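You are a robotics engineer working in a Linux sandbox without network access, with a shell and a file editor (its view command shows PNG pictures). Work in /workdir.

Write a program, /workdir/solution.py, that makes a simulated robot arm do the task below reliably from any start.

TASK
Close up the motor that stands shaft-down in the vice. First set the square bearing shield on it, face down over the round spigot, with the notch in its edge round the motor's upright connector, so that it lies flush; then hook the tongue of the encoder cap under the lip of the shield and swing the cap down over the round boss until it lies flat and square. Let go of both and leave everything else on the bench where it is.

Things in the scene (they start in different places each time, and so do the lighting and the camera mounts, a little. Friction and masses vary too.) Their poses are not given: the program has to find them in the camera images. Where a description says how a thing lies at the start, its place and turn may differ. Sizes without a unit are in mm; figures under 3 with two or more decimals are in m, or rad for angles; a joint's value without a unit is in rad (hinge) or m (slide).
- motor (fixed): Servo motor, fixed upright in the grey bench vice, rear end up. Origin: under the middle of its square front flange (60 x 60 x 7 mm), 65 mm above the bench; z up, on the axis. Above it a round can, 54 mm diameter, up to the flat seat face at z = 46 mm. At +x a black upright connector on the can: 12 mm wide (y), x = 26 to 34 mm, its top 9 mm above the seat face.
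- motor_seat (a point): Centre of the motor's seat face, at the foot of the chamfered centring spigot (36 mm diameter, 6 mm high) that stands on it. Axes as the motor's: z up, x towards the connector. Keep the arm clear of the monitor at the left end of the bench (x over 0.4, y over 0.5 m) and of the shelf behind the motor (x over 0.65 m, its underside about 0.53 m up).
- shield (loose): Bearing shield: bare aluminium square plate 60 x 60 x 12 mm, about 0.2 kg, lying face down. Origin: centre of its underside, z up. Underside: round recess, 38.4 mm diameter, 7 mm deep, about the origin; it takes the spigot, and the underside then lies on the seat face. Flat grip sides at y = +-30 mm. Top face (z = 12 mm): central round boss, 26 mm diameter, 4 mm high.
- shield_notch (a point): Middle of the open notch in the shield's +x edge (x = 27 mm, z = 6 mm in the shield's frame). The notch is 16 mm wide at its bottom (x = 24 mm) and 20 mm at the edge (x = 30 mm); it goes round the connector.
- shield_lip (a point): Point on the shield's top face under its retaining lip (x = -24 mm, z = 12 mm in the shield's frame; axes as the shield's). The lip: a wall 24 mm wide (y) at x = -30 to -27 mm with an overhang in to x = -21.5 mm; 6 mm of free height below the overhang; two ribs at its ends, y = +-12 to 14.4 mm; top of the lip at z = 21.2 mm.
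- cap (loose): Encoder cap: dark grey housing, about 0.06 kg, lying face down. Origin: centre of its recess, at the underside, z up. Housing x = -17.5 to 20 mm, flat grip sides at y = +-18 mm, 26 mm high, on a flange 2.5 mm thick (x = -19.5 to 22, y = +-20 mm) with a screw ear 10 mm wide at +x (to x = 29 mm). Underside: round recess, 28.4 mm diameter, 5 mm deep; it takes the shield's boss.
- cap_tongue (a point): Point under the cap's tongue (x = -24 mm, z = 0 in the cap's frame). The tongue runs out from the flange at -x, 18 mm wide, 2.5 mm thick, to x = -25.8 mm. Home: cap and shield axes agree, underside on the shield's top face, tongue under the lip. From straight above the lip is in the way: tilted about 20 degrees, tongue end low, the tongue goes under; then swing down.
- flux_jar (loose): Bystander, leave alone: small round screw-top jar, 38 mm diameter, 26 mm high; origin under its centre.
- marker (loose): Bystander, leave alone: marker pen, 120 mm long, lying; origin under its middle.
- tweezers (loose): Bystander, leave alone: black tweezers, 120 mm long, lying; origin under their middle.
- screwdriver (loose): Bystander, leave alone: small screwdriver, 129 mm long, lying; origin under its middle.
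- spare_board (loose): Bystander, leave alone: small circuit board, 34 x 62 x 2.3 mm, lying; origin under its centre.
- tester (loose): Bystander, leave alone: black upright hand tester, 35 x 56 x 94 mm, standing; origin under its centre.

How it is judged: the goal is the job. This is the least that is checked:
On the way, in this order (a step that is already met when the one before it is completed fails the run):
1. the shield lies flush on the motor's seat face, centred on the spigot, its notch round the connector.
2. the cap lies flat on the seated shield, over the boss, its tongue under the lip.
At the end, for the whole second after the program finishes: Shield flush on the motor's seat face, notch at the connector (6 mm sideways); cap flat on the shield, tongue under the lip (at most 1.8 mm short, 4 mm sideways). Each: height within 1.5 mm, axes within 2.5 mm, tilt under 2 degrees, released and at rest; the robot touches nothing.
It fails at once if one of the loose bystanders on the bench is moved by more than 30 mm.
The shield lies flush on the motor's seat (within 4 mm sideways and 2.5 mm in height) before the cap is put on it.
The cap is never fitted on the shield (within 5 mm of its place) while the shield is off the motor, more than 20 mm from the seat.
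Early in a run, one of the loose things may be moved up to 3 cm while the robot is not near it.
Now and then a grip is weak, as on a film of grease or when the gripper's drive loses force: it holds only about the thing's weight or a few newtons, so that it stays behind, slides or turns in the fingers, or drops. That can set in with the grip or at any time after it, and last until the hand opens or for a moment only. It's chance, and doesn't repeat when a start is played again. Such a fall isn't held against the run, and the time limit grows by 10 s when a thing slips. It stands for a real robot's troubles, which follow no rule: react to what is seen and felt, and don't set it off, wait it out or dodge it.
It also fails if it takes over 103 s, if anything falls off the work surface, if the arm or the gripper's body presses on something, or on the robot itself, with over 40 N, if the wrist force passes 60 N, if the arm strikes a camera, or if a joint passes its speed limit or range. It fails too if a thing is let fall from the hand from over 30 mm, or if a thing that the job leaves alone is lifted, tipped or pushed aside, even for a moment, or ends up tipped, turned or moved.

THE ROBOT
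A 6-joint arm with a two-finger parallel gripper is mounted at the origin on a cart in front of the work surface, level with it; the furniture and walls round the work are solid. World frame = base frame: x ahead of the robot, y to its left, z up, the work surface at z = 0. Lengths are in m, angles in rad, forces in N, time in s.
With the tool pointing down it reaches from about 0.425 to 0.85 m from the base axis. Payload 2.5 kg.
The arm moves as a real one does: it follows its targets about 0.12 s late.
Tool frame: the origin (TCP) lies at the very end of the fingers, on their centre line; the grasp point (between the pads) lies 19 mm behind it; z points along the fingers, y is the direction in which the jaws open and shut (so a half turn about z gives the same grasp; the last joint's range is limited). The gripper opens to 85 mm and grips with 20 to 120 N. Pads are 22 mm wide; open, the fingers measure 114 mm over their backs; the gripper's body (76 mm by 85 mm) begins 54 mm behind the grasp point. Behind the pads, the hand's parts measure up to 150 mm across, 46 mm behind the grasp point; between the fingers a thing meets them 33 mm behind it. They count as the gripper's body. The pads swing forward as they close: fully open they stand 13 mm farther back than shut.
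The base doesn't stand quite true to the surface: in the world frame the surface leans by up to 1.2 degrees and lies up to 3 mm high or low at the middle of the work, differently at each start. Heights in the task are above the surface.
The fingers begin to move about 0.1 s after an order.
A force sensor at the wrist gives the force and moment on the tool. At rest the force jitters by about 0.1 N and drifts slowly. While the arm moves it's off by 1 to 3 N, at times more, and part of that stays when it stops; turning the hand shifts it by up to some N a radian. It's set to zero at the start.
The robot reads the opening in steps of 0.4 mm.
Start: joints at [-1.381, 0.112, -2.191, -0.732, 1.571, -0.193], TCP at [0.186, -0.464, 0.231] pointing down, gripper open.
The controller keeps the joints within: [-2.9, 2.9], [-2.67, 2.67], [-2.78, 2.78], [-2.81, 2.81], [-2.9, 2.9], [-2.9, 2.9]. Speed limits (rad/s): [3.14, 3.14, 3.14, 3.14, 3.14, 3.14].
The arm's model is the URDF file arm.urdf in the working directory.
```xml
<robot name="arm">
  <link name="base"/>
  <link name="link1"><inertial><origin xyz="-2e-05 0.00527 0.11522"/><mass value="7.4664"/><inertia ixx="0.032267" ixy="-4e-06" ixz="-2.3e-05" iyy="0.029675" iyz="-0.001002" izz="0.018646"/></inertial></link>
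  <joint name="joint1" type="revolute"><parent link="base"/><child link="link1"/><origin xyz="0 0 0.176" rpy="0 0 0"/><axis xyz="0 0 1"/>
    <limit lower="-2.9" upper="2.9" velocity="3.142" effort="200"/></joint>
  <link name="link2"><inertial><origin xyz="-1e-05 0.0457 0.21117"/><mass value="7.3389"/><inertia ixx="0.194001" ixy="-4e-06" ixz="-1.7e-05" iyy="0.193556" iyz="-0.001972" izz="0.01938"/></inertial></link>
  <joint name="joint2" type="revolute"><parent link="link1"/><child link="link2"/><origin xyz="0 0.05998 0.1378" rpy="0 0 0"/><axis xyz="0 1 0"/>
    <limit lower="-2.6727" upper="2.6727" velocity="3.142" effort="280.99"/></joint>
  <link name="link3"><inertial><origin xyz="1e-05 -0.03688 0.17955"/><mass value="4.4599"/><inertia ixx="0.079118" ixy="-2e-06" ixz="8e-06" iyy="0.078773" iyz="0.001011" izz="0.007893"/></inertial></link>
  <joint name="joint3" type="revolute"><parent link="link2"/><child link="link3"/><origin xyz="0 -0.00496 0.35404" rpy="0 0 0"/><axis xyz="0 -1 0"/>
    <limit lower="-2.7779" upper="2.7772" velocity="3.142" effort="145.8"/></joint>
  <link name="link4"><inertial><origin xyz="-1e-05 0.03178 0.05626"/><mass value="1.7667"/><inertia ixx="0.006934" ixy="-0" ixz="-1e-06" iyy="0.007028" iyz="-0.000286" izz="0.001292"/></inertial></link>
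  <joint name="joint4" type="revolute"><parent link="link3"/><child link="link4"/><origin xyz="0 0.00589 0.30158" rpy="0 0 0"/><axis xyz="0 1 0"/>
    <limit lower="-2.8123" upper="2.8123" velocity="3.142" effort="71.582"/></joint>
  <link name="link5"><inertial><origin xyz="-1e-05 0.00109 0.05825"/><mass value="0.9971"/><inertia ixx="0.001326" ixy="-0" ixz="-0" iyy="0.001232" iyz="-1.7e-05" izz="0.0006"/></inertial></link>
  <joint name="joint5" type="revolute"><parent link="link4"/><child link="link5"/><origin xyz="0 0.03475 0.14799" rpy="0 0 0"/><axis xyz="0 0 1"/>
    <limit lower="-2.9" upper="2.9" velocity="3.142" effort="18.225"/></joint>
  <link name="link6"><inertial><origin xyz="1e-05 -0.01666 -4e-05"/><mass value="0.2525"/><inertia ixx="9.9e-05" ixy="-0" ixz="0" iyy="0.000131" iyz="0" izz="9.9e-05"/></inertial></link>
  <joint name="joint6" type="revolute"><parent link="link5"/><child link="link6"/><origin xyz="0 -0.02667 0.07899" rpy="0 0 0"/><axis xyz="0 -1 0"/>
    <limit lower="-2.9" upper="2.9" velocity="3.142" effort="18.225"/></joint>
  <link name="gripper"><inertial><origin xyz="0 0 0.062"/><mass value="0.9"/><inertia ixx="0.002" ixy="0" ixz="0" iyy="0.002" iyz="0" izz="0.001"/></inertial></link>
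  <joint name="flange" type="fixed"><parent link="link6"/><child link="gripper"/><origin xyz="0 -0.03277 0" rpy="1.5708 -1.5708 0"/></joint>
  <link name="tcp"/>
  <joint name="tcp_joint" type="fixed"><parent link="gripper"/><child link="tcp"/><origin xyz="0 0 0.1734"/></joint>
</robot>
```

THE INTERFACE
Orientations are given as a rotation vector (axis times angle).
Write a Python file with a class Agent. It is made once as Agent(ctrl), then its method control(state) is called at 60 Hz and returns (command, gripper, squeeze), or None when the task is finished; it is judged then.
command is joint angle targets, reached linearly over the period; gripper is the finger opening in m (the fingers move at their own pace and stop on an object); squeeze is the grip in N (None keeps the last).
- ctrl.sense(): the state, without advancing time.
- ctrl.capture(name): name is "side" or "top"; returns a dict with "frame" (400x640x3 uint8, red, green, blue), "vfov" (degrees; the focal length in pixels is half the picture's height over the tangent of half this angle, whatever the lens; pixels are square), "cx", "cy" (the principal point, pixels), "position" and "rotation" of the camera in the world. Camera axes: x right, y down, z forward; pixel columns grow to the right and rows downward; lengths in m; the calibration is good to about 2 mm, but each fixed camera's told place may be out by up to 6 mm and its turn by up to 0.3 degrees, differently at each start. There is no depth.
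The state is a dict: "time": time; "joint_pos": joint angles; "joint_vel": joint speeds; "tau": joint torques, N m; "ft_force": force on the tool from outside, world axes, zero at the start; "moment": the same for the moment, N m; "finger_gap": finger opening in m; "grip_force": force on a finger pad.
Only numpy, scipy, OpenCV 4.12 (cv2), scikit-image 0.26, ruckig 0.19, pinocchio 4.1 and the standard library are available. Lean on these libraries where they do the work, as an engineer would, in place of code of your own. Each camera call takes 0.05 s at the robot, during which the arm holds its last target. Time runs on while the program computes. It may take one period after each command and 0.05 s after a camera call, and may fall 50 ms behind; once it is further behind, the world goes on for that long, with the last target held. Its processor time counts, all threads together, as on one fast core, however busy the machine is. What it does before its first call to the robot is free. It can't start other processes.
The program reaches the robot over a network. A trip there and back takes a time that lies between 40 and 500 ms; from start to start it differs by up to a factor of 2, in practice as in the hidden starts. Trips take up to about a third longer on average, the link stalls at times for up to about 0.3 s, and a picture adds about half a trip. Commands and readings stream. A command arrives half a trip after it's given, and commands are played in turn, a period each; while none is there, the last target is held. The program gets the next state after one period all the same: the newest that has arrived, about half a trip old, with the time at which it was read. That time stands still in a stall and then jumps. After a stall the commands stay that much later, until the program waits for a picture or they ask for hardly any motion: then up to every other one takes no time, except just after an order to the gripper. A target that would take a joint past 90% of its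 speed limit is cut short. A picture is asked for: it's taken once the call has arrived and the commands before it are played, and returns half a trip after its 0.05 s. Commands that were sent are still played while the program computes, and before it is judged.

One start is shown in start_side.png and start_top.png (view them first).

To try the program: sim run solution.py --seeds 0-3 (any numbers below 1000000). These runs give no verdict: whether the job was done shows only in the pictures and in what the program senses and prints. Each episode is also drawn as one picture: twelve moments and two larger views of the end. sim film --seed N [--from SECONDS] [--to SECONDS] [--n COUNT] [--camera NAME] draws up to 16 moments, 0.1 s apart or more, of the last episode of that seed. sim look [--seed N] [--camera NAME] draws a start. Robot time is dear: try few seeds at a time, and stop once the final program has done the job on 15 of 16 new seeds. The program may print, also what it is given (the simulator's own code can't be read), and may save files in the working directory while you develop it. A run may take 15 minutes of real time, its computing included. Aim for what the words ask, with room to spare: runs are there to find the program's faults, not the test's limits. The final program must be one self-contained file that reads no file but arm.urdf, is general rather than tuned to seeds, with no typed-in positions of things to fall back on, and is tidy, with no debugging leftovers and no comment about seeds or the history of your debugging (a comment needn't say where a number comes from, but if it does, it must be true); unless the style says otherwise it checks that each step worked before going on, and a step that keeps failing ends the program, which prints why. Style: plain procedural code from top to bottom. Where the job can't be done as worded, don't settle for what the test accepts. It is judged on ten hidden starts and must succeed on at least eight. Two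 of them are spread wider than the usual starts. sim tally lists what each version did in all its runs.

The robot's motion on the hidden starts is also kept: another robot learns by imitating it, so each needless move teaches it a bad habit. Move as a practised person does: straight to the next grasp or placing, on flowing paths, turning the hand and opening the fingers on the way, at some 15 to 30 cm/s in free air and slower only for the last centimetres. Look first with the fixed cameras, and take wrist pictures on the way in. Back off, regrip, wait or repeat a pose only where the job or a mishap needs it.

View /workdir/start_side.png

View /workdir/start_top.png

```bash
cd /workdir; ls -la; sim --help; sim run --help; sim look --help; sim film --help; nproc; python3 -V; python3 -c "import matplotlib; print('mpl')"
```

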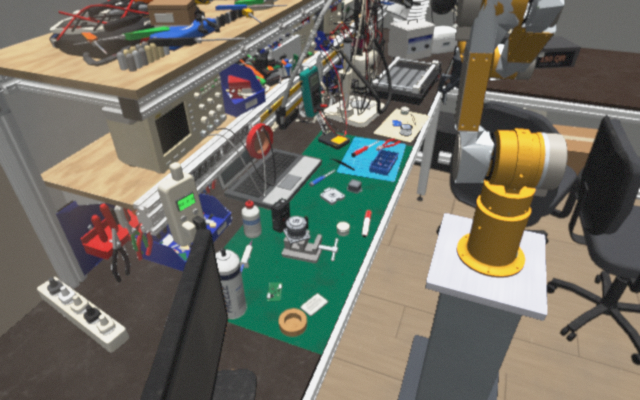

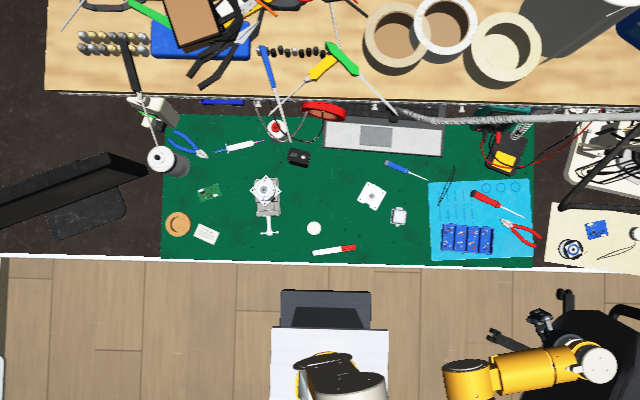

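```text
total 772
drwxr-xr-x  3 agent agent   4096 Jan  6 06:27 .
drwxr-xr-x 23 root  root    4096 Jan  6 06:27 ..
-rw-r--r--  1 agent agent   3065 Jan  1  1970 arm.urdf
drwxr-xr-x  2 agent agent   4096 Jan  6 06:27 pics
-rw-r--r--  1 agent agent 423450 Jan  1  1970 start_side.png
-rw-r--r--  1 agent agent 345579 Jan  1  1970 start_top.png
usage: sim [-h] {run,look,film,tally} ...

positional arguments:
  {run,look,film,tally}

options:
  -h, --help            show this help message and exit
usage: sim run [-h] [--seeds SEEDS] [--film] program

positional arguments:
  program

options:
  -h, --help     show this help message and exit
  --seeds SEEDS
  --film
usage: sim look [-h] [--seed SEED] [--camera CAMERA]

options:
  -h, --help       show this help message and exit
  --seed SEED
  --camera CAMERA
usage: sim film [-h] [--seed SEED] [--from START] [--to STOP] [--n N]
                [--camera CAMERA]

options:
  -h, --help       show this help message and exit
  --seed SEED
  --from START
  --to STOP
  --n N
  --camera CAMERA
4
Python 3.13.15
Traceback (most recent call last):
  File "<string>", line 1, in <module>
    import matplotlib; print('mpl')
    ^^^^^^^^^^^^^^^^^
ModuleNotFoundError: No module named 'matplotlib'
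```

```bash
cd /workdir; mkdir -p data; cat > grab.py <<'E'
import numpy as np, pickle, time, os
class Agent:
    def __init__(s, ctrl):
        s.c=ctrl
        st=ctrl.sense(); print(st)
        out=[]
        for n in ['top','side','top','side','top','side']:
            d=ctrl.capture(n); d['name']=n; out.append(d); print(n, ctrl.sense()['time'])
        for d in out[:2]: print({k:v for k,v in d.items() if k!='frame'})
        k=len(os.listdir('/workdir/data'))
        pickle.dump(out,open('/workdir/data/g%d_%d.pkl'%(k,int(abs(out[0]['position'][0])*1e6)),'wb'))
    def control(s, st): return None
E
sim run grab.py --seeds 0-3; ls data pics
```

```text
seed 0: ran (2.68 s)
  peaks (forces smoothed over 0.04 s; joint_speed as a share of its limit): {'wrist_N': 0.04, 'joint_speed': 0.0}
  printed:
    {'time': 0.0, 'joint_pos': array([-1.38146512,  0.11152037, -2.19106463, -0.72712376,  1.57080411,
           -0.19252309]), 'joint_vel': array([ 0.00212586, -0.00106698, -0.00282859, -0.00142811, -0.00292665,
           -0.00028854]), 'tau': array([-1.64968422e-01, -3.00828594e+01,  2.24842663e+01, -5.86171373e+00,
           -3.08685866e-03,  1.94191801e-03]), 'ft_force': array([0., 0., 0.]), 'moment': array([-3.16337642e-05, -4.45097168e-04,  2.69243906e-04]), 'grip_force': 0.0, 'finger_gap': 0.08532000000000001}
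    top 0.1583
    side 0.3833
    top 0.6167
    side 0.8667
    top 1.1
    side 1.3167
    {'vfov': 40.430664874682236, 'cx': 316.9774473537767, 'cy': 202.4939291367048, 'position': array([0.4356051 , 0.03886285, 1.49592978]), 'rotation': array([-2.19272795,  2.18740118, -0.04676913]), 'name': 'top'}
    {'vfov': 49.28982509227731, 'cx': 316.63020659294904, 'cy': 193.26178713066523, 'position': array([0.09575286, 1.03197895, 0.86748394]), 'rotation': array([-0.4655616 ,  2.60493044, -1.33474574]), 'name': 'side'}
seed 1: ran (3.38 s)
  peaks (forces smoothed over 0.04 s; joint_speed as a share of its limit): {'wrist_N': 0.02, 'joint_speed': 0.0}
  printed:
    {'time': 0.0, 'joint_pos': array([-1.38161254,  0.11647784, -2.19107722, -0.72720299,  1.57075168,
           -0.19249448]), 'joint_vel': array([-0.00042872,  0.00080071, -0.00271425,  0.00010904,  0.00389402,
            0.00359391]), 'tau': array([ 4.04312684e-01, -2.58852553e+01,  2.22852757e+01, -5.81078994e+00,
            2.24682274e-02,  4.74568649e-03]), 'ft_force': array([0., 0., 0.]), 'moment': array([0.00515893, 0.00343909, 0.00194394]), 'grip_force': 0.0, 'finger_gap': 0.08532000000000001}
    top 0.2417
    side 0.575
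    top 0.95
    side 1.2917
    top 1.6583
    side 1.9833
    {'vfov': 40.430664874682236, 'cx': 316.9774473537767, 'cy': 202.4939291367048, 'position': array([0.45952205, 0.04645527, 1.48935649]), 'rotation': array([-2.19685899,  2.23937649, -0.02236199]), 'name': 'top'}
    {'vfov': 49.28982509227731, 'cx': 316.63020659294904, 'cy': 193.26178713066523, 'position': array([0.12760544, 1.04752854, 0.88177152]), 'rotation': array([-0.46490507,  2.63849312, -1.34042211]), 'name': 'side'}
seed 2: ran (3.16 s)
  peaks (forces smoothed over 0.04 s; joint_speed as a share of its limit): {'wrist_N': 0.29, 'joint_speed': 0.0}
  printed:
    {'time': 0.0, 'joint_pos': array([-1.3814137 ,  0.11642123, -2.19826172, -0.72720187,  1.57080307,
           -0.1924856 ]), 'joint_vel': array([-0.00112999, -0.00588767,  0.00982677, -0.00415188,  0.0022374 ,
           -0.00311162]), 'tau': array([-2.97904341e-01, -2.53734408e+01,  1.99900271e+01, -5.75985591e+00,
           -3.22721764e-03, -3.87782950e-03]), 'ft_force': array([0., 0., 0.]), 'moment': array([-7.91954175e-05,  7.49479713e-04,  5.65177744e-04]), 'grip_force': 0.0, 'finger_gap': 0.08532000000000001}
    top 0.2667
    side 0.5667
    top 0.8667
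    side 1.1667
    top 1.4667
    side 1.775
    {'vfov': 40.430664874682236, 'cx': 316.9774473537767, 'cy': 202.4939291367048, 'position': array([0.415796  , 0.01624845, 1.51648673]), 'rotation': array([-2.15256189,  2.21790128, -0.0400426 ]), 'name': 'top'}
    {'vfov': 49.28982509227731, 'cx': 316.63020659294904, 'cy': 193.26178713066523, 'position': array([0.11502844, 1.02933325, 0.88373139]), 'rotation': array([-0.46141909,  2.60815888, -1.30353008]), 'name': 'side'}
seed 3: ran (3.12 s)
  peaks (forces smoothed over 0.04 s; joint_speed as a share of its limit): {'wrist_N': 0.02, 'joint_speed': 0.0}
  printed:
    {'time': 0.0, 'joint_pos': array([-1.38134668,  0.11647309, -2.19108099, -0.72718944,  1.57088015,
           -0.19250007]), 'joint_vel': array([-0.00192738,  0.00181982,  0.00031033,  0.00156943, -0.00073142,
           -0.00188788]), 'tau': array([-5.31303673e-01, -2.58863008e+01,  2.22800253e+01, -5.81082002e+00,
           -2.06308277e-02, -9.17632504e-04]), 'ft_force': array([0., 0., 0.]), 'moment': array([-0.00406134,  0.00063612,  0.00309606]), 'grip_force': 0.0, 'finger_gap': 0.08532000000000001}
    top 0.2167
    side 0.5
    top 0.7917
    side 1.1083
    top 1.4083
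    side 1.725
    {'vfov': 40.430664874682236, 'cx': 316.9774473537767, 'cy': 202.4939291367048, 'position': array([0.40639333, 0.02817546, 1.50849168]), 'rotation': array([-2.1746666 ,  2.20236521, -0.05337791]), 'name': 'top'}
    {'vfov': 49.28982509227731, 'cx': 316.63020659294904, 'cy': 193.26178713066523, 'position': array([0.07787927, 1.03407001, 0.86372589]), 'rotation': array([-0.53650064,  2.59332153, -1.32408203]), 'name': 'side'}
4 run
data:
g0_435605.pkl
g1_415796.pkl
g2_406393.pkl
g3_459522.pkl

pics:
```

```bash
cd /workdir; ls pics; cat > view.py <<'E'
import pickle,glob,cv2,numpy as np
from scipy.spatial.transform import Rotation as R
def proj(d,P):
    f=200/np.tan(np.radians(d['vfov'])/2); p=(np.atleast_2d(P)-d['position'])@R.from_rotvec(d['rotation']).as_matrix()
    return p[:,:2]/p[:,2:]*f+[d['cx'],d['cy']]
if __name__=='__main__':
  T=[];S=[]
  for fn in sorted(glob.glob('data/g*.pkl')):
    o=pickle.load(open(fn,'rb'))
    print(np.std(o[0]['frame'].astype(float)-o[2]['frame'])/1.41,np.std(o[1]['frame'].astype(float)-o[3]['frame'])/1.41)
    u,v=proj(o[0],[.5,0.02,0])[0].astype(int)
    T.append(cv2.resize(o[0]['frame'][v-60:v+60,u-120:u+120,::-1],None,fx=4,fy=4,interpolation=cv2.INTER_CUBIC))
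    u,v=proj(o[1],[.5,0.02,0.03])[0].astype(int)
    S.append(cv2.resize(o[1]['frame'][v-60:v+60,u-80:u+80,::-1],None,fx=5,fy=5,interpolation=cv2.INTER_CUBIC))
  cv2.imwrite('t.png',np.vstack([np.hstack(T[:2]),np.hstack(T[2:4])]))
  cv2.imwrite('s.png',np.vstack([np.hstack(S[:2]),np.hstack(S[2:4])]))
E
python3 view.py
```

View /workdir/t.png

View /workdir/s.png

```text
0.6546903044850264 1.4709961697503313
0.6529070159606206 1.5278217729391832
0.6479250103030402 1.5113920086557404
0.6468935205085519 1.5018580402084116
```

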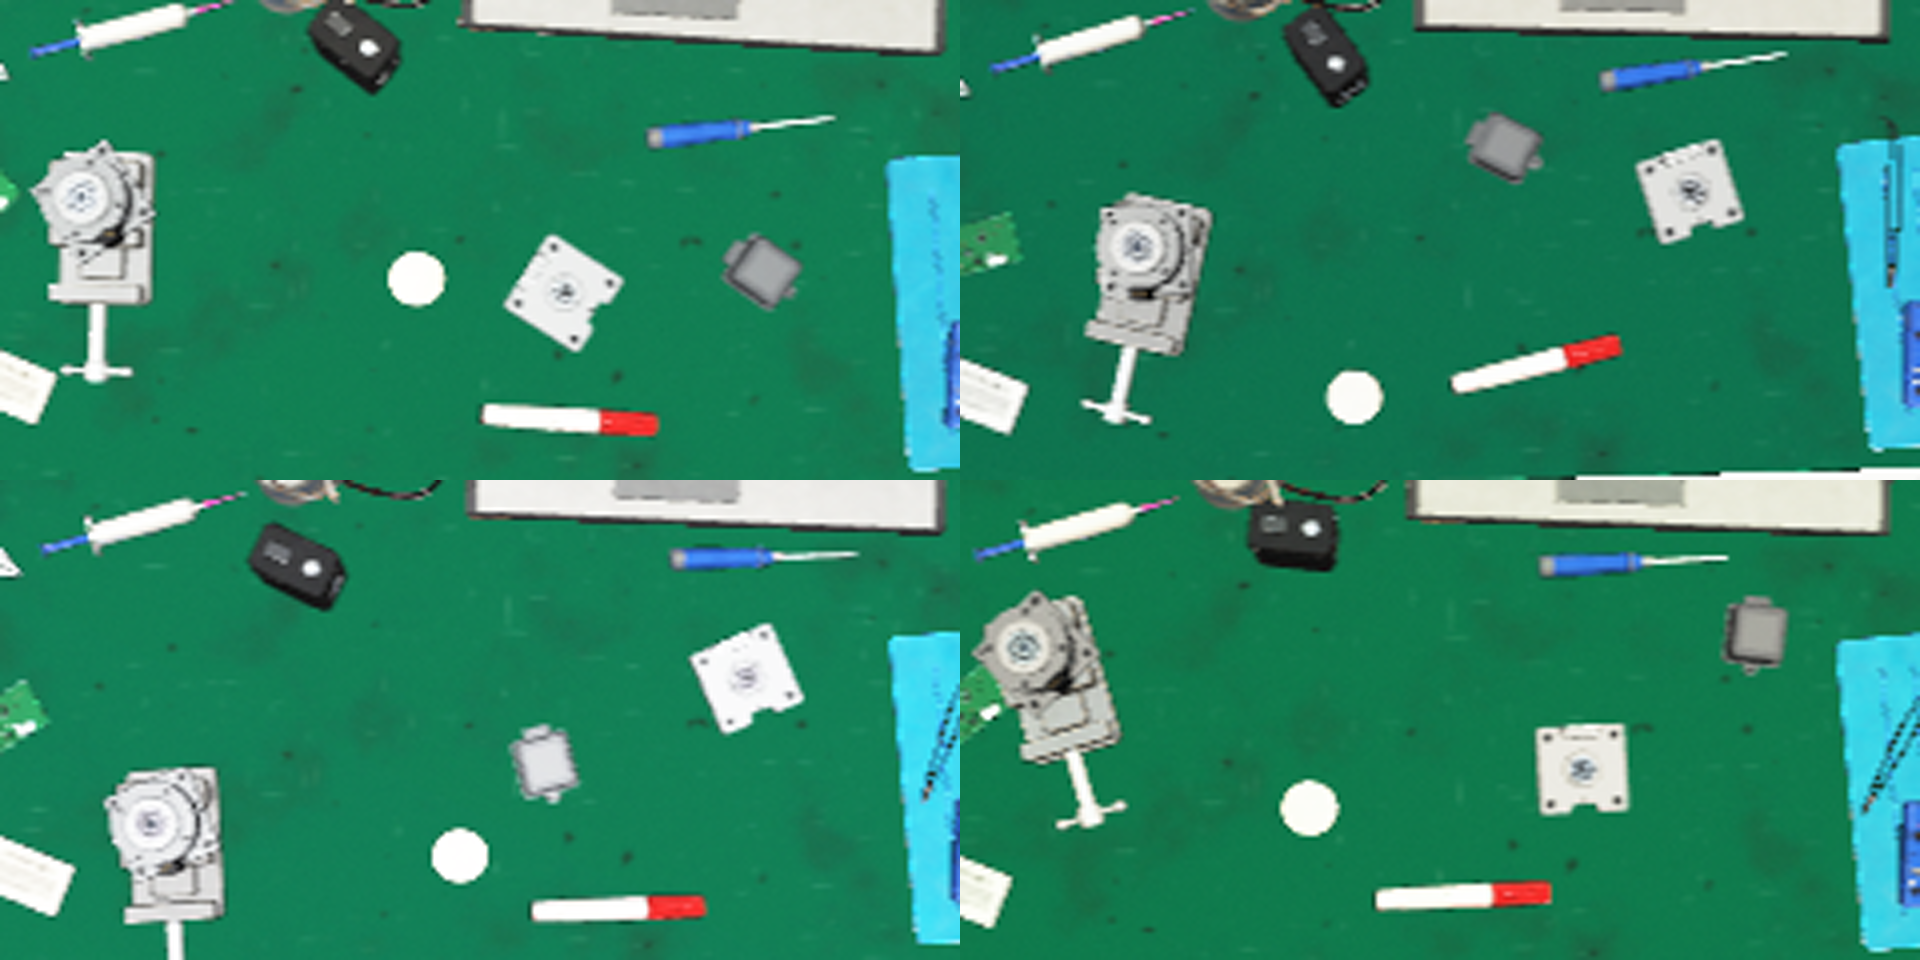

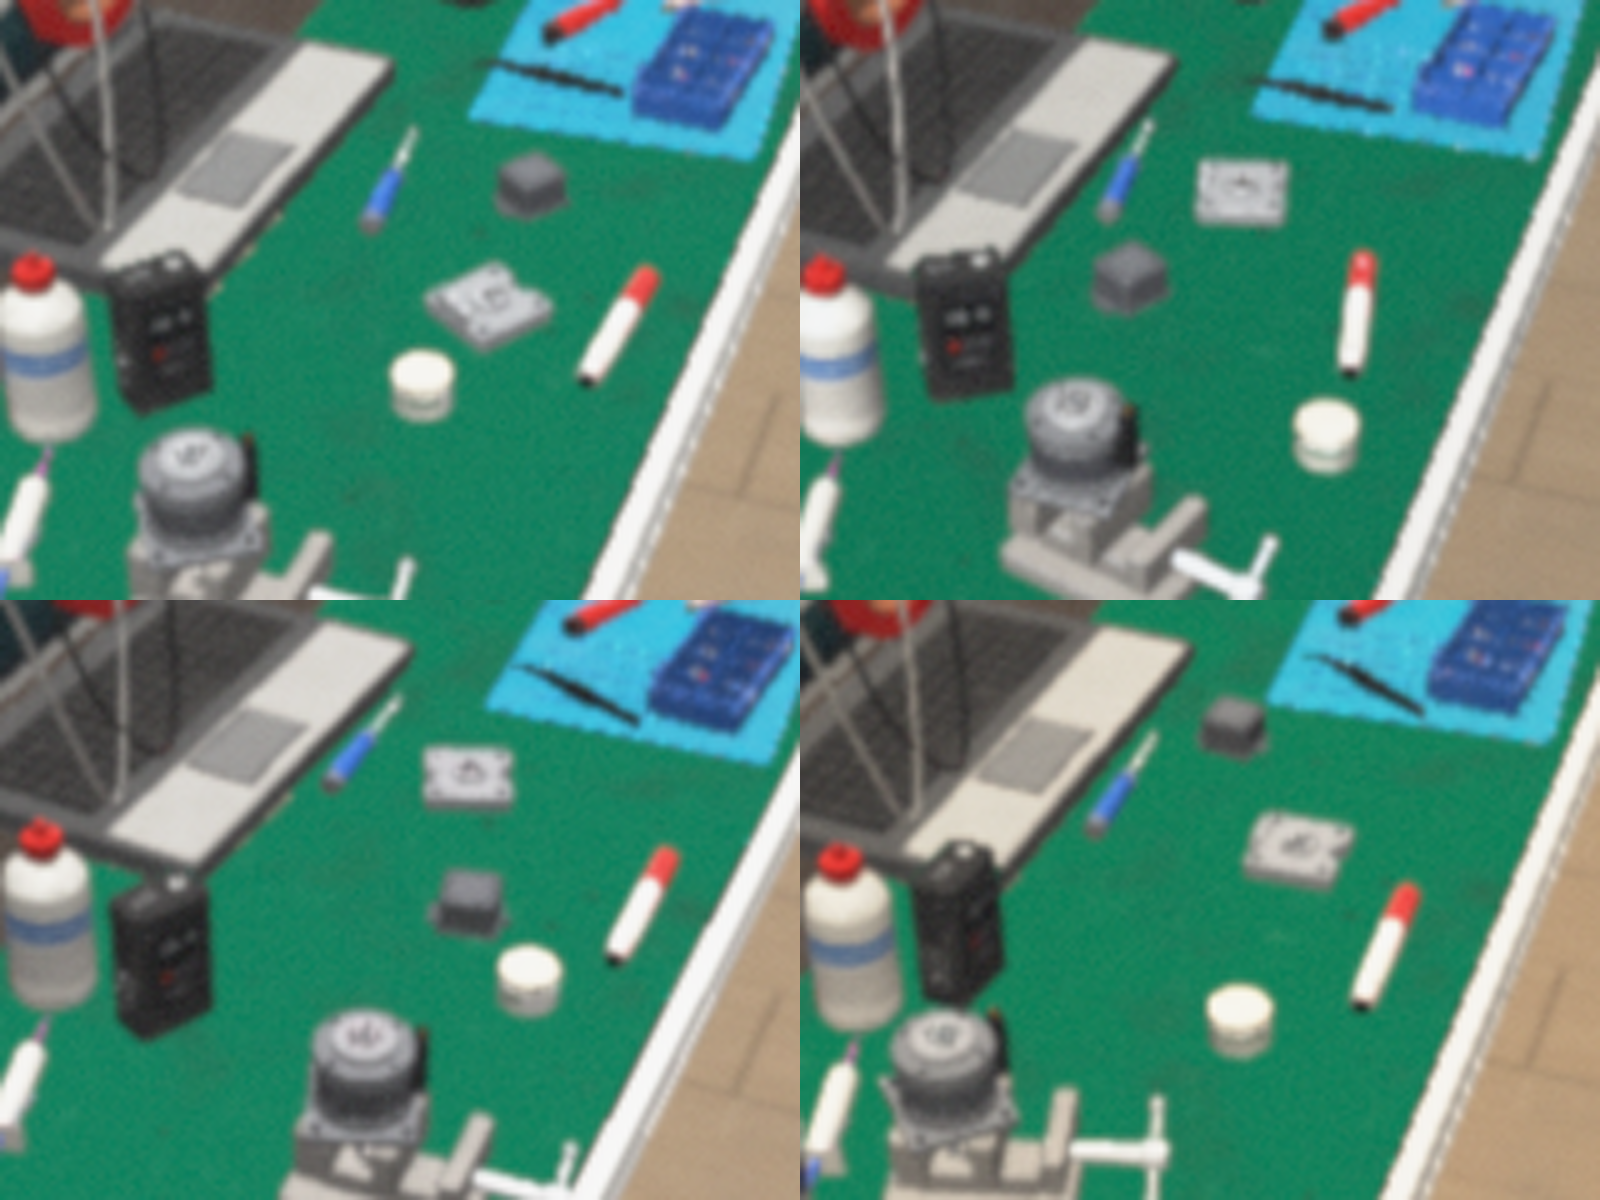

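```bash
cd /workdir; cat > exp1.py <<'E'
import numpy as np, pickle, os, pinocchio as pin
from scipy.spatial.transform import Rotation as Rot
M=pin.buildModelFromUrdf('/workdir/arm.urdf'); D=M.createData(); F=M.getFrameId('tcp')
def fk(q):
    pin.framesForwardKinematics(M,D,q); T=D.oMf[F]; return T.translation.copy(),T.rotation.copy()
def ik(p,R,q):
    q=q.copy()
    for i in range(20):
        a,B=fk(q); e=np.r_[p-a,pin.log3(R@B.T)]
        if np.abs(e).max()<1e-7: break
        q+=np.linalg.solve(pin.computeFrameJacobian(M,D,q,F,pin.LOCAL_WORLD_ALIGNED),e)
    return q
def down(yaw): return Rot.from_euler('z',yaw).as_matrix()@np.diag([1,-1,-1.])
class Agent:
    def __init__(s, ctrl):
        s.c=ctrl; s.st=ctrl.sense(); s.q=s.st['joint_pos'].copy(); s.g=.085; s.log=[]; s.pics=[]; s.gen=s.run()
    def move(s,p,R,T):
        a,B=fk(s.q); w=pin.log3(R@B.T); n=int(T*60)
        for i in range(1,n+1):
            u=i/n; u=u**3*(10-15*u+6*u*u)
            s.q=ik(a+u*(np.array(p)-a),pin.exp3(w*u)@B,s.q); yield
    def wait(s,T):
        for i in range(int(T*60)): yield
    def pic(s):
        for n in ['top','side']:
            d=s.c.capture(n); d['name']=n; d['st']=s.c.sense(); d['qc']=s.q.copy(); s.pics.append(d)
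    def run(s):
        s.pic(); p,R=fk(s.q); print(p,R)
        y0=np.arctan2(R[1,0],R[0,0]); print(y0)
        yb=0 if abs(y0)<1.57 else np.pi
        for p,yaw,T in [([.48,-.2,.1],0,2.5),([.5,-.08,.06],0.5,1.5),([.5,-.08,.06],-0.5,1.5),([.55,.05,.13],0,1.5),([.52,.18,.17],0,1.5),([.46,.18,.17],.4,1.),([.53,.07,.17],0,1.5),([.53,.07,.02],0,1.5)]:
            yield from s.move(p,down(yb+yaw),T); yield from s.wait(.5); s.pic()
            print(s.q.round(2),(fk(s.st['joint_pos'])[0]-p)*1000, s.st['ft_force'])
        s.g=0.03; yield from s.wait(1.5); s.pic()
        p=np.array([.53,.07,.02]); f0=s.st['ft_force'].copy()
        yield from s.move([.53,.07,.008],down(yb),1); p[2]=.008
        while s.st['ft_force'][2]-f0[2]<15 and p[2]>-.015:
            p[2]-=.002/60; s.q=ik(p,down(yb),s.q); yield
        yield from s.wait(1.5); print(p,fk(s.st['joint_pos'])[0],s.st['ft_force']); s.pic()
        yield from s.move([.53,.07,.05],down(yb),1.5); yield from s.wait(.5)
        pickle.dump((s.pics,s.log),open('/workdir/data/e1_%d.pkl'%int(abs(s.pics[0]['position'][0])*1e6),'wb'))
    def control(s, st):
        s.st=st
        try: next(s.gen)
        except StopIteration: return None
        s.log.append((st,s.q.copy(),s.g))
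        return s.q,s.g,40
E
sim run exp1.py --seeds 0; ls pics data
```

```text
seed 0: ran (32.67 s)
  peaks (forces smoothed over 0.04 s; joint_speed as a share of its limit): {'wrist_N': 31.63, 'joint_speed': 0.39}
  printed:
    [ 0.18610834 -0.46290776  0.23022822] [[ 3.72636432e-01 -9.27977014e-01 -8.66890086e-04]
     [-9.27966130e-01 -3.72636344e-01  4.58437238e-03]
     [-4.57722695e-03 -9.03859530e-04 -9.99989116e-01]]
    -1.18894366243844
    [-0.58  0.54 -2.26 -1.23  1.57 -0.58] [-0.05032496 -0.17963171  0.12563451] [-0.9833227  -0.53541893 -0.21215555]
    [-0.35  0.67 -2.3  -1.41  1.57 -0.85] [-0.01859594 -0.17159853  0.07871167] [-0.84750082 -0.89159279 -0.1509863 ]
    [-0.35  0.67 -2.3  -1.41  1.57  0.15] [-0.03063877  0.02316536 -0.00921641] [-0.60901425  0.11537814 -0.10795694]
    [-0.08  0.5  -2.13 -1.06  1.57 -0.08] [-0.19991577 -0.28917958 -0.27333389] [-1.3050024  -0.13405875 -0.00402016]
    [ 0.16  0.38 -2.11 -0.92  1.57  0.16] [ 0.00504886 -0.18154214 -0.10563508] [-0.76510634 -0.52789462  0.03896104]
    [ 0.18  0.27 -2.3  -0.99  1.57 -0.22] [0.17859478 0.02968615 0.24787695] [-1.21390765 -0.48142969 -0.12335595]
    [-0.05  0.35 -2.16 -0.94  1.57 -0.05] [-0.0726613   0.22981981  0.04329127] [-1.02824044 -0.29582697 -0.37712332]
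    [-0.05  0.83 -2.19 -1.45  1.57 -0.05] [ 0.38864836 -0.04752142  0.46341405] [-1.09915289 -0.15418062  0.32296461]
    [0.53   0.07   0.0008] [0.53028952 0.07017778 0.0024953 ] [-19.29693397  -1.54946185  25.89175322]
seed 0 drawn, picture: /workdir/pics/film_5_0.png
1 run
data:
e1_435605.pkl
g0_435605.pkl
g1_415796.pkl
g2_406393.pkl
g3_459522.pkl

pics:
film_5_0.png
```

View /workdir/pics/film_5_0.png

```bash
cd /workdir; cat > v2.py <<'E'
import pickle,cv2,numpy as np
from view import proj
from exp1 import *
pics,log=pickle.load(open('data/e1_435605.pkl','rb'))
T=[];S=[]
for d in pics[:18]:
    p,R=fk(d['st']['joint_pos']); 
    c=p+[0,0,.13]
    u,v=proj(d,c)[0]; k=4
    A=np.array([[k,0,300-k*u],[0,k,260-k*v]])
    im=cv2.warpAffine(d['frame'][...,::-1],A,(600,520),flags=cv2.INTER_CUBIC)
    for h in [0,.1734,.206,.26]:
        a=proj(d,p-R[:,2]*h)[0]@A[:,:2].T+A[:,2]; cv2.circle(im,tuple(a.astype(int)),2,(0,0,255),-1)
    (T if d['name']=='top' else S).append(im)
for n,L in (('t',T),('s',S)): cv2.imwrite(n+'.png',np.vstack([np.hstack(L[i:i+3]) for i in (0,3,6)]))
for st,q,g in log[-420:-60:8]: print(round(st['time'],2),(fk(q)[0]*1000).round(2),(fk(st['joint_pos'])[0]*1000).round(2),st['ft_force'].round(1),st['moment'].round(2),st['finger_gap'])
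E
python3 v2.py
```

View /workdir/t.png

View /workdir/s.png

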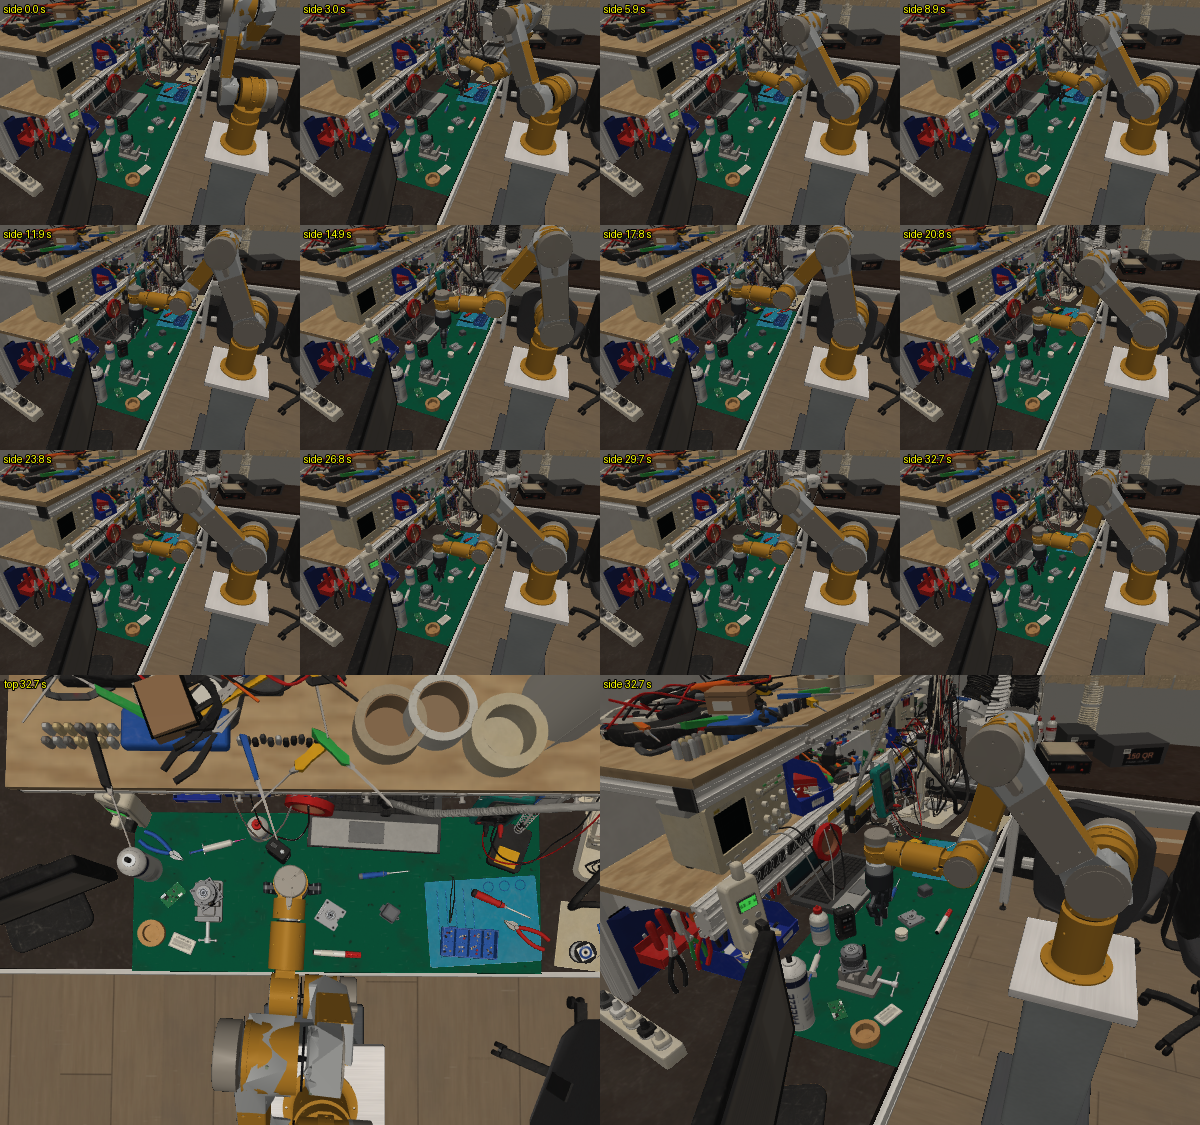

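```text
23.72 [530.    70.     7.77] [529.9   69.93   8.25] [-1.3 -0.3  0.2] [-0.01  0.04  0.  ] 0.02988
23.81 [530.   70.    7.5] [529.99  69.91   8.06] [-1.1 -0.3  0.1] [-0.01  0.04  0.01] 0.02988
23.98 [530.    70.     7.23] [530.07  69.91   7.85] [-1.1 -0.4  0. ] [-0.    0.04  0.01] 0.02988
24.06 [530.    70.     6.97] [530.07  69.93   7.72] [-1.  -0.4 -0.4] [-0.01  0.03  0.01] 0.02988
24.06 [530.   70.    6.7] [530.07  69.93   7.72] [-1.  -0.4 -0.4] [-0.01  0.03  0.01] 0.02988
24.38 [530.    70.     6.43] [530.02  69.93   7.2 ] [-0.9 -0.6 -0.2] [-0.    0.03  0.01] 0.02988
24.52 [530.    70.     6.17] [530.06  69.93   7.13] [-1.  -0.4  0.1] [-0.01  0.03  0.01] 0.02988
24.65 [530.   70.    5.9] [530.02  69.92   6.85] [-1.2 -0.2  0.2] [-0.    0.03  0.01] 0.02988
24.77 [530.    70.     5.63] [530.01  69.92   6.58] [-1.3 -0.   0.2] [-0.    0.04  0.01] 0.02988
24.92 [530.    70.     5.37] [530.01  69.93   6.3 ] [-1.2 -0.1  0. ] [0.   0.04 0.01] 0.02988
25.04 [530.   70.    5.1] [530.02  69.92   6.06] [-1.  -0.4  0. ] [-0.01  0.04  0.01] 0.02988
25.18 [530.    70.     4.83] [530.02  69.93   5.78] [-1.1 -0.3 -0.1] [-0.01  0.03  0.01] 0.02988
25.32 [530.    70.     4.57] [530.02  69.93   5.51] [-1.  -0.2 -0.1] [0.01 0.04 0.01] 0.02988
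25.45 [530.   70.    4.3] [530.02  69.92   5.25] [-0.9 -0.2  0. ] [-0.    0.04  0.02] 0.02988
25.57 [530.    70.     4.03] [530.02  69.93   4.99] [-1.  -0.2  0.2] [-0.01  0.04  0.01] 0.02988
25.72 [530.    70.     3.77] [530.02  69.93   4.71] [-1.3  0.1  0.1] [-0.    0.03  0.01] 0.02988
25.85 [530.   70.    3.5] [530.02  69.93   4.45] [-1.1 -0.3  0.3] [-0.    0.04  0.02] 0.02988
25.98 [530.    70.     3.23] [530.01  69.93   4.17] [-1.  -0.1  0.5] [-0.    0.03  0.01] 0.02988
26.12 [530.    70.     2.97] [530.02  69.92   3.91] [-1.  -0.3  0.4] [0.   0.03 0.01] 0.02988
26.26 [530.   70.    2.7] [530.01  69.92   3.62] [-1.  -0.3  0.2] [-0.01  0.04  0.  ] 0.02988
26.38 [530.    70.     2.43] [530.01  70.02   3.39] [-0.8 -0.4  0.2] [-0.01  0.04  0.01] 0.02988
26.52 [530.    70.     2.17] [530.    70.07   3.11] [-1.3 -0.2  0.1] [-0.01  0.04  0.02] 0.02988
26.66 [530.   70.    1.9] [530.    70.07   2.83] [-1.2 -0.2  0.3] [-0.01  0.04  0.01] 0.02988
26.78 [530.    70.     1.63] [530.03  70.08   2.72] [-3.  -0.9  3.1] [0.02 0.46 0.05] 0.02988
26.92 [530.    70.     1.37] [530.08  70.1    2.68] [-6.2 -0.9  7.3] [0.05 1.09 0.1 ] 0.02988
26.92 [530.   70.    1.1] [530.08  70.1    2.68] [-6.2 -0.9  7.3] [0.05 1.09 0.1 ] 0.02988
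27.18 [530.    70.     0.83] [530.15  70.12   2.61] [-10.7  -1.1  13.9] [0.11 2.03 0.18] 0.02988
27.32 [530.   70.    0.8] [530.2   70.15   2.58] [-13.2  -1.1  17.4] [0.15 2.55 0.22] 0.02988
27.44 [530.   70.    0.8] [530.23  70.14   2.55] [-15.6  -1.2  20.6] [0.16 3.   0.26] 0.02988
27.57 [530.   70.    0.8] [530.26  70.16   2.51] [-17.7  -1.4  24. ] [0.2  3.48 0.3 ] 0.02988
27.72 [530.   70.    0.8] [530.28  70.17   2.5 ] [-19.1  -1.5  25.6] [0.22 3.75 0.34] 0.02988
27.86 [530.   70.    0.8] [530.28  70.17   2.49] [-19.1  -1.7  25.7] [0.22 3.77 0.33] 0.02988
27.97 [530.   70.    0.8] [530.3   70.17   2.5 ] [-19.4  -1.7  25.6] [0.21 3.77 0.33] 0.02988
28.12 [530.   70.    0.8] [530.29  70.17   2.49] [-18.9  -1.4  25.6] [0.21 3.76 0.33] 0.02988
28.25 [530.   70.    0.8] [530.28  70.17   2.49] [-19.1  -1.6  25.6] [0.22 3.76 0.33] 0.02988
28.37 [530.   70.    0.8] [530.29  70.17   2.49] [-19.4  -1.6  25.8] [0.21 3.76 0.34] 0.02988
28.42 [530.   70.    0.8] [530.29  70.16   2.5 ] [-19.4  -1.3  26.1] [0.21 3.76 0.33] 0.02988
28.42 [530.   70.    0.8] [530.29  70.16   2.5 ] [-19.4  -1.3  26.1] [0.21 3.76 0.33] 0.02988
29.32 [530.    70.     0.88] [530.29  70.17   2.49] [-19.1  -1.7  26. ] [0.22 3.77 0.33] 0.02988
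29.45 [530.    70.     1.98] [530.28  70.18   2.49] [-19.4  -1.4  25.8] [0.21 3.77 0.33] 0.02988
29.59 [530.    70.     5.07] [530.29  70.17   2.5 ] [-19.3  -1.5  25.9] [0.21 3.76 0.33] 0.02988
29.73 [530.    70.    10.33] [530.18  70.11   2.62] [-12.   -0.8  13. ] [0.1  2.31 0.2 ] 0.02988
29.86 [530.    70.    17.37] [530.53  70.04   4.97] [-0.6  0.2 -0.1] [-0.    0.02  0.01] 0.02988
29.98 [530.   70.   25.4] [530.2   70.03  10.19] [-0.3  0.2 -0.3] [-0.    0.03  0.  ] 0.02988
30.12 [530.    70.    33.43] [530.19  70.04  18.17] [-1.3  0.1  0.4] [0.01 0.04 0.  ] 0.02988
```

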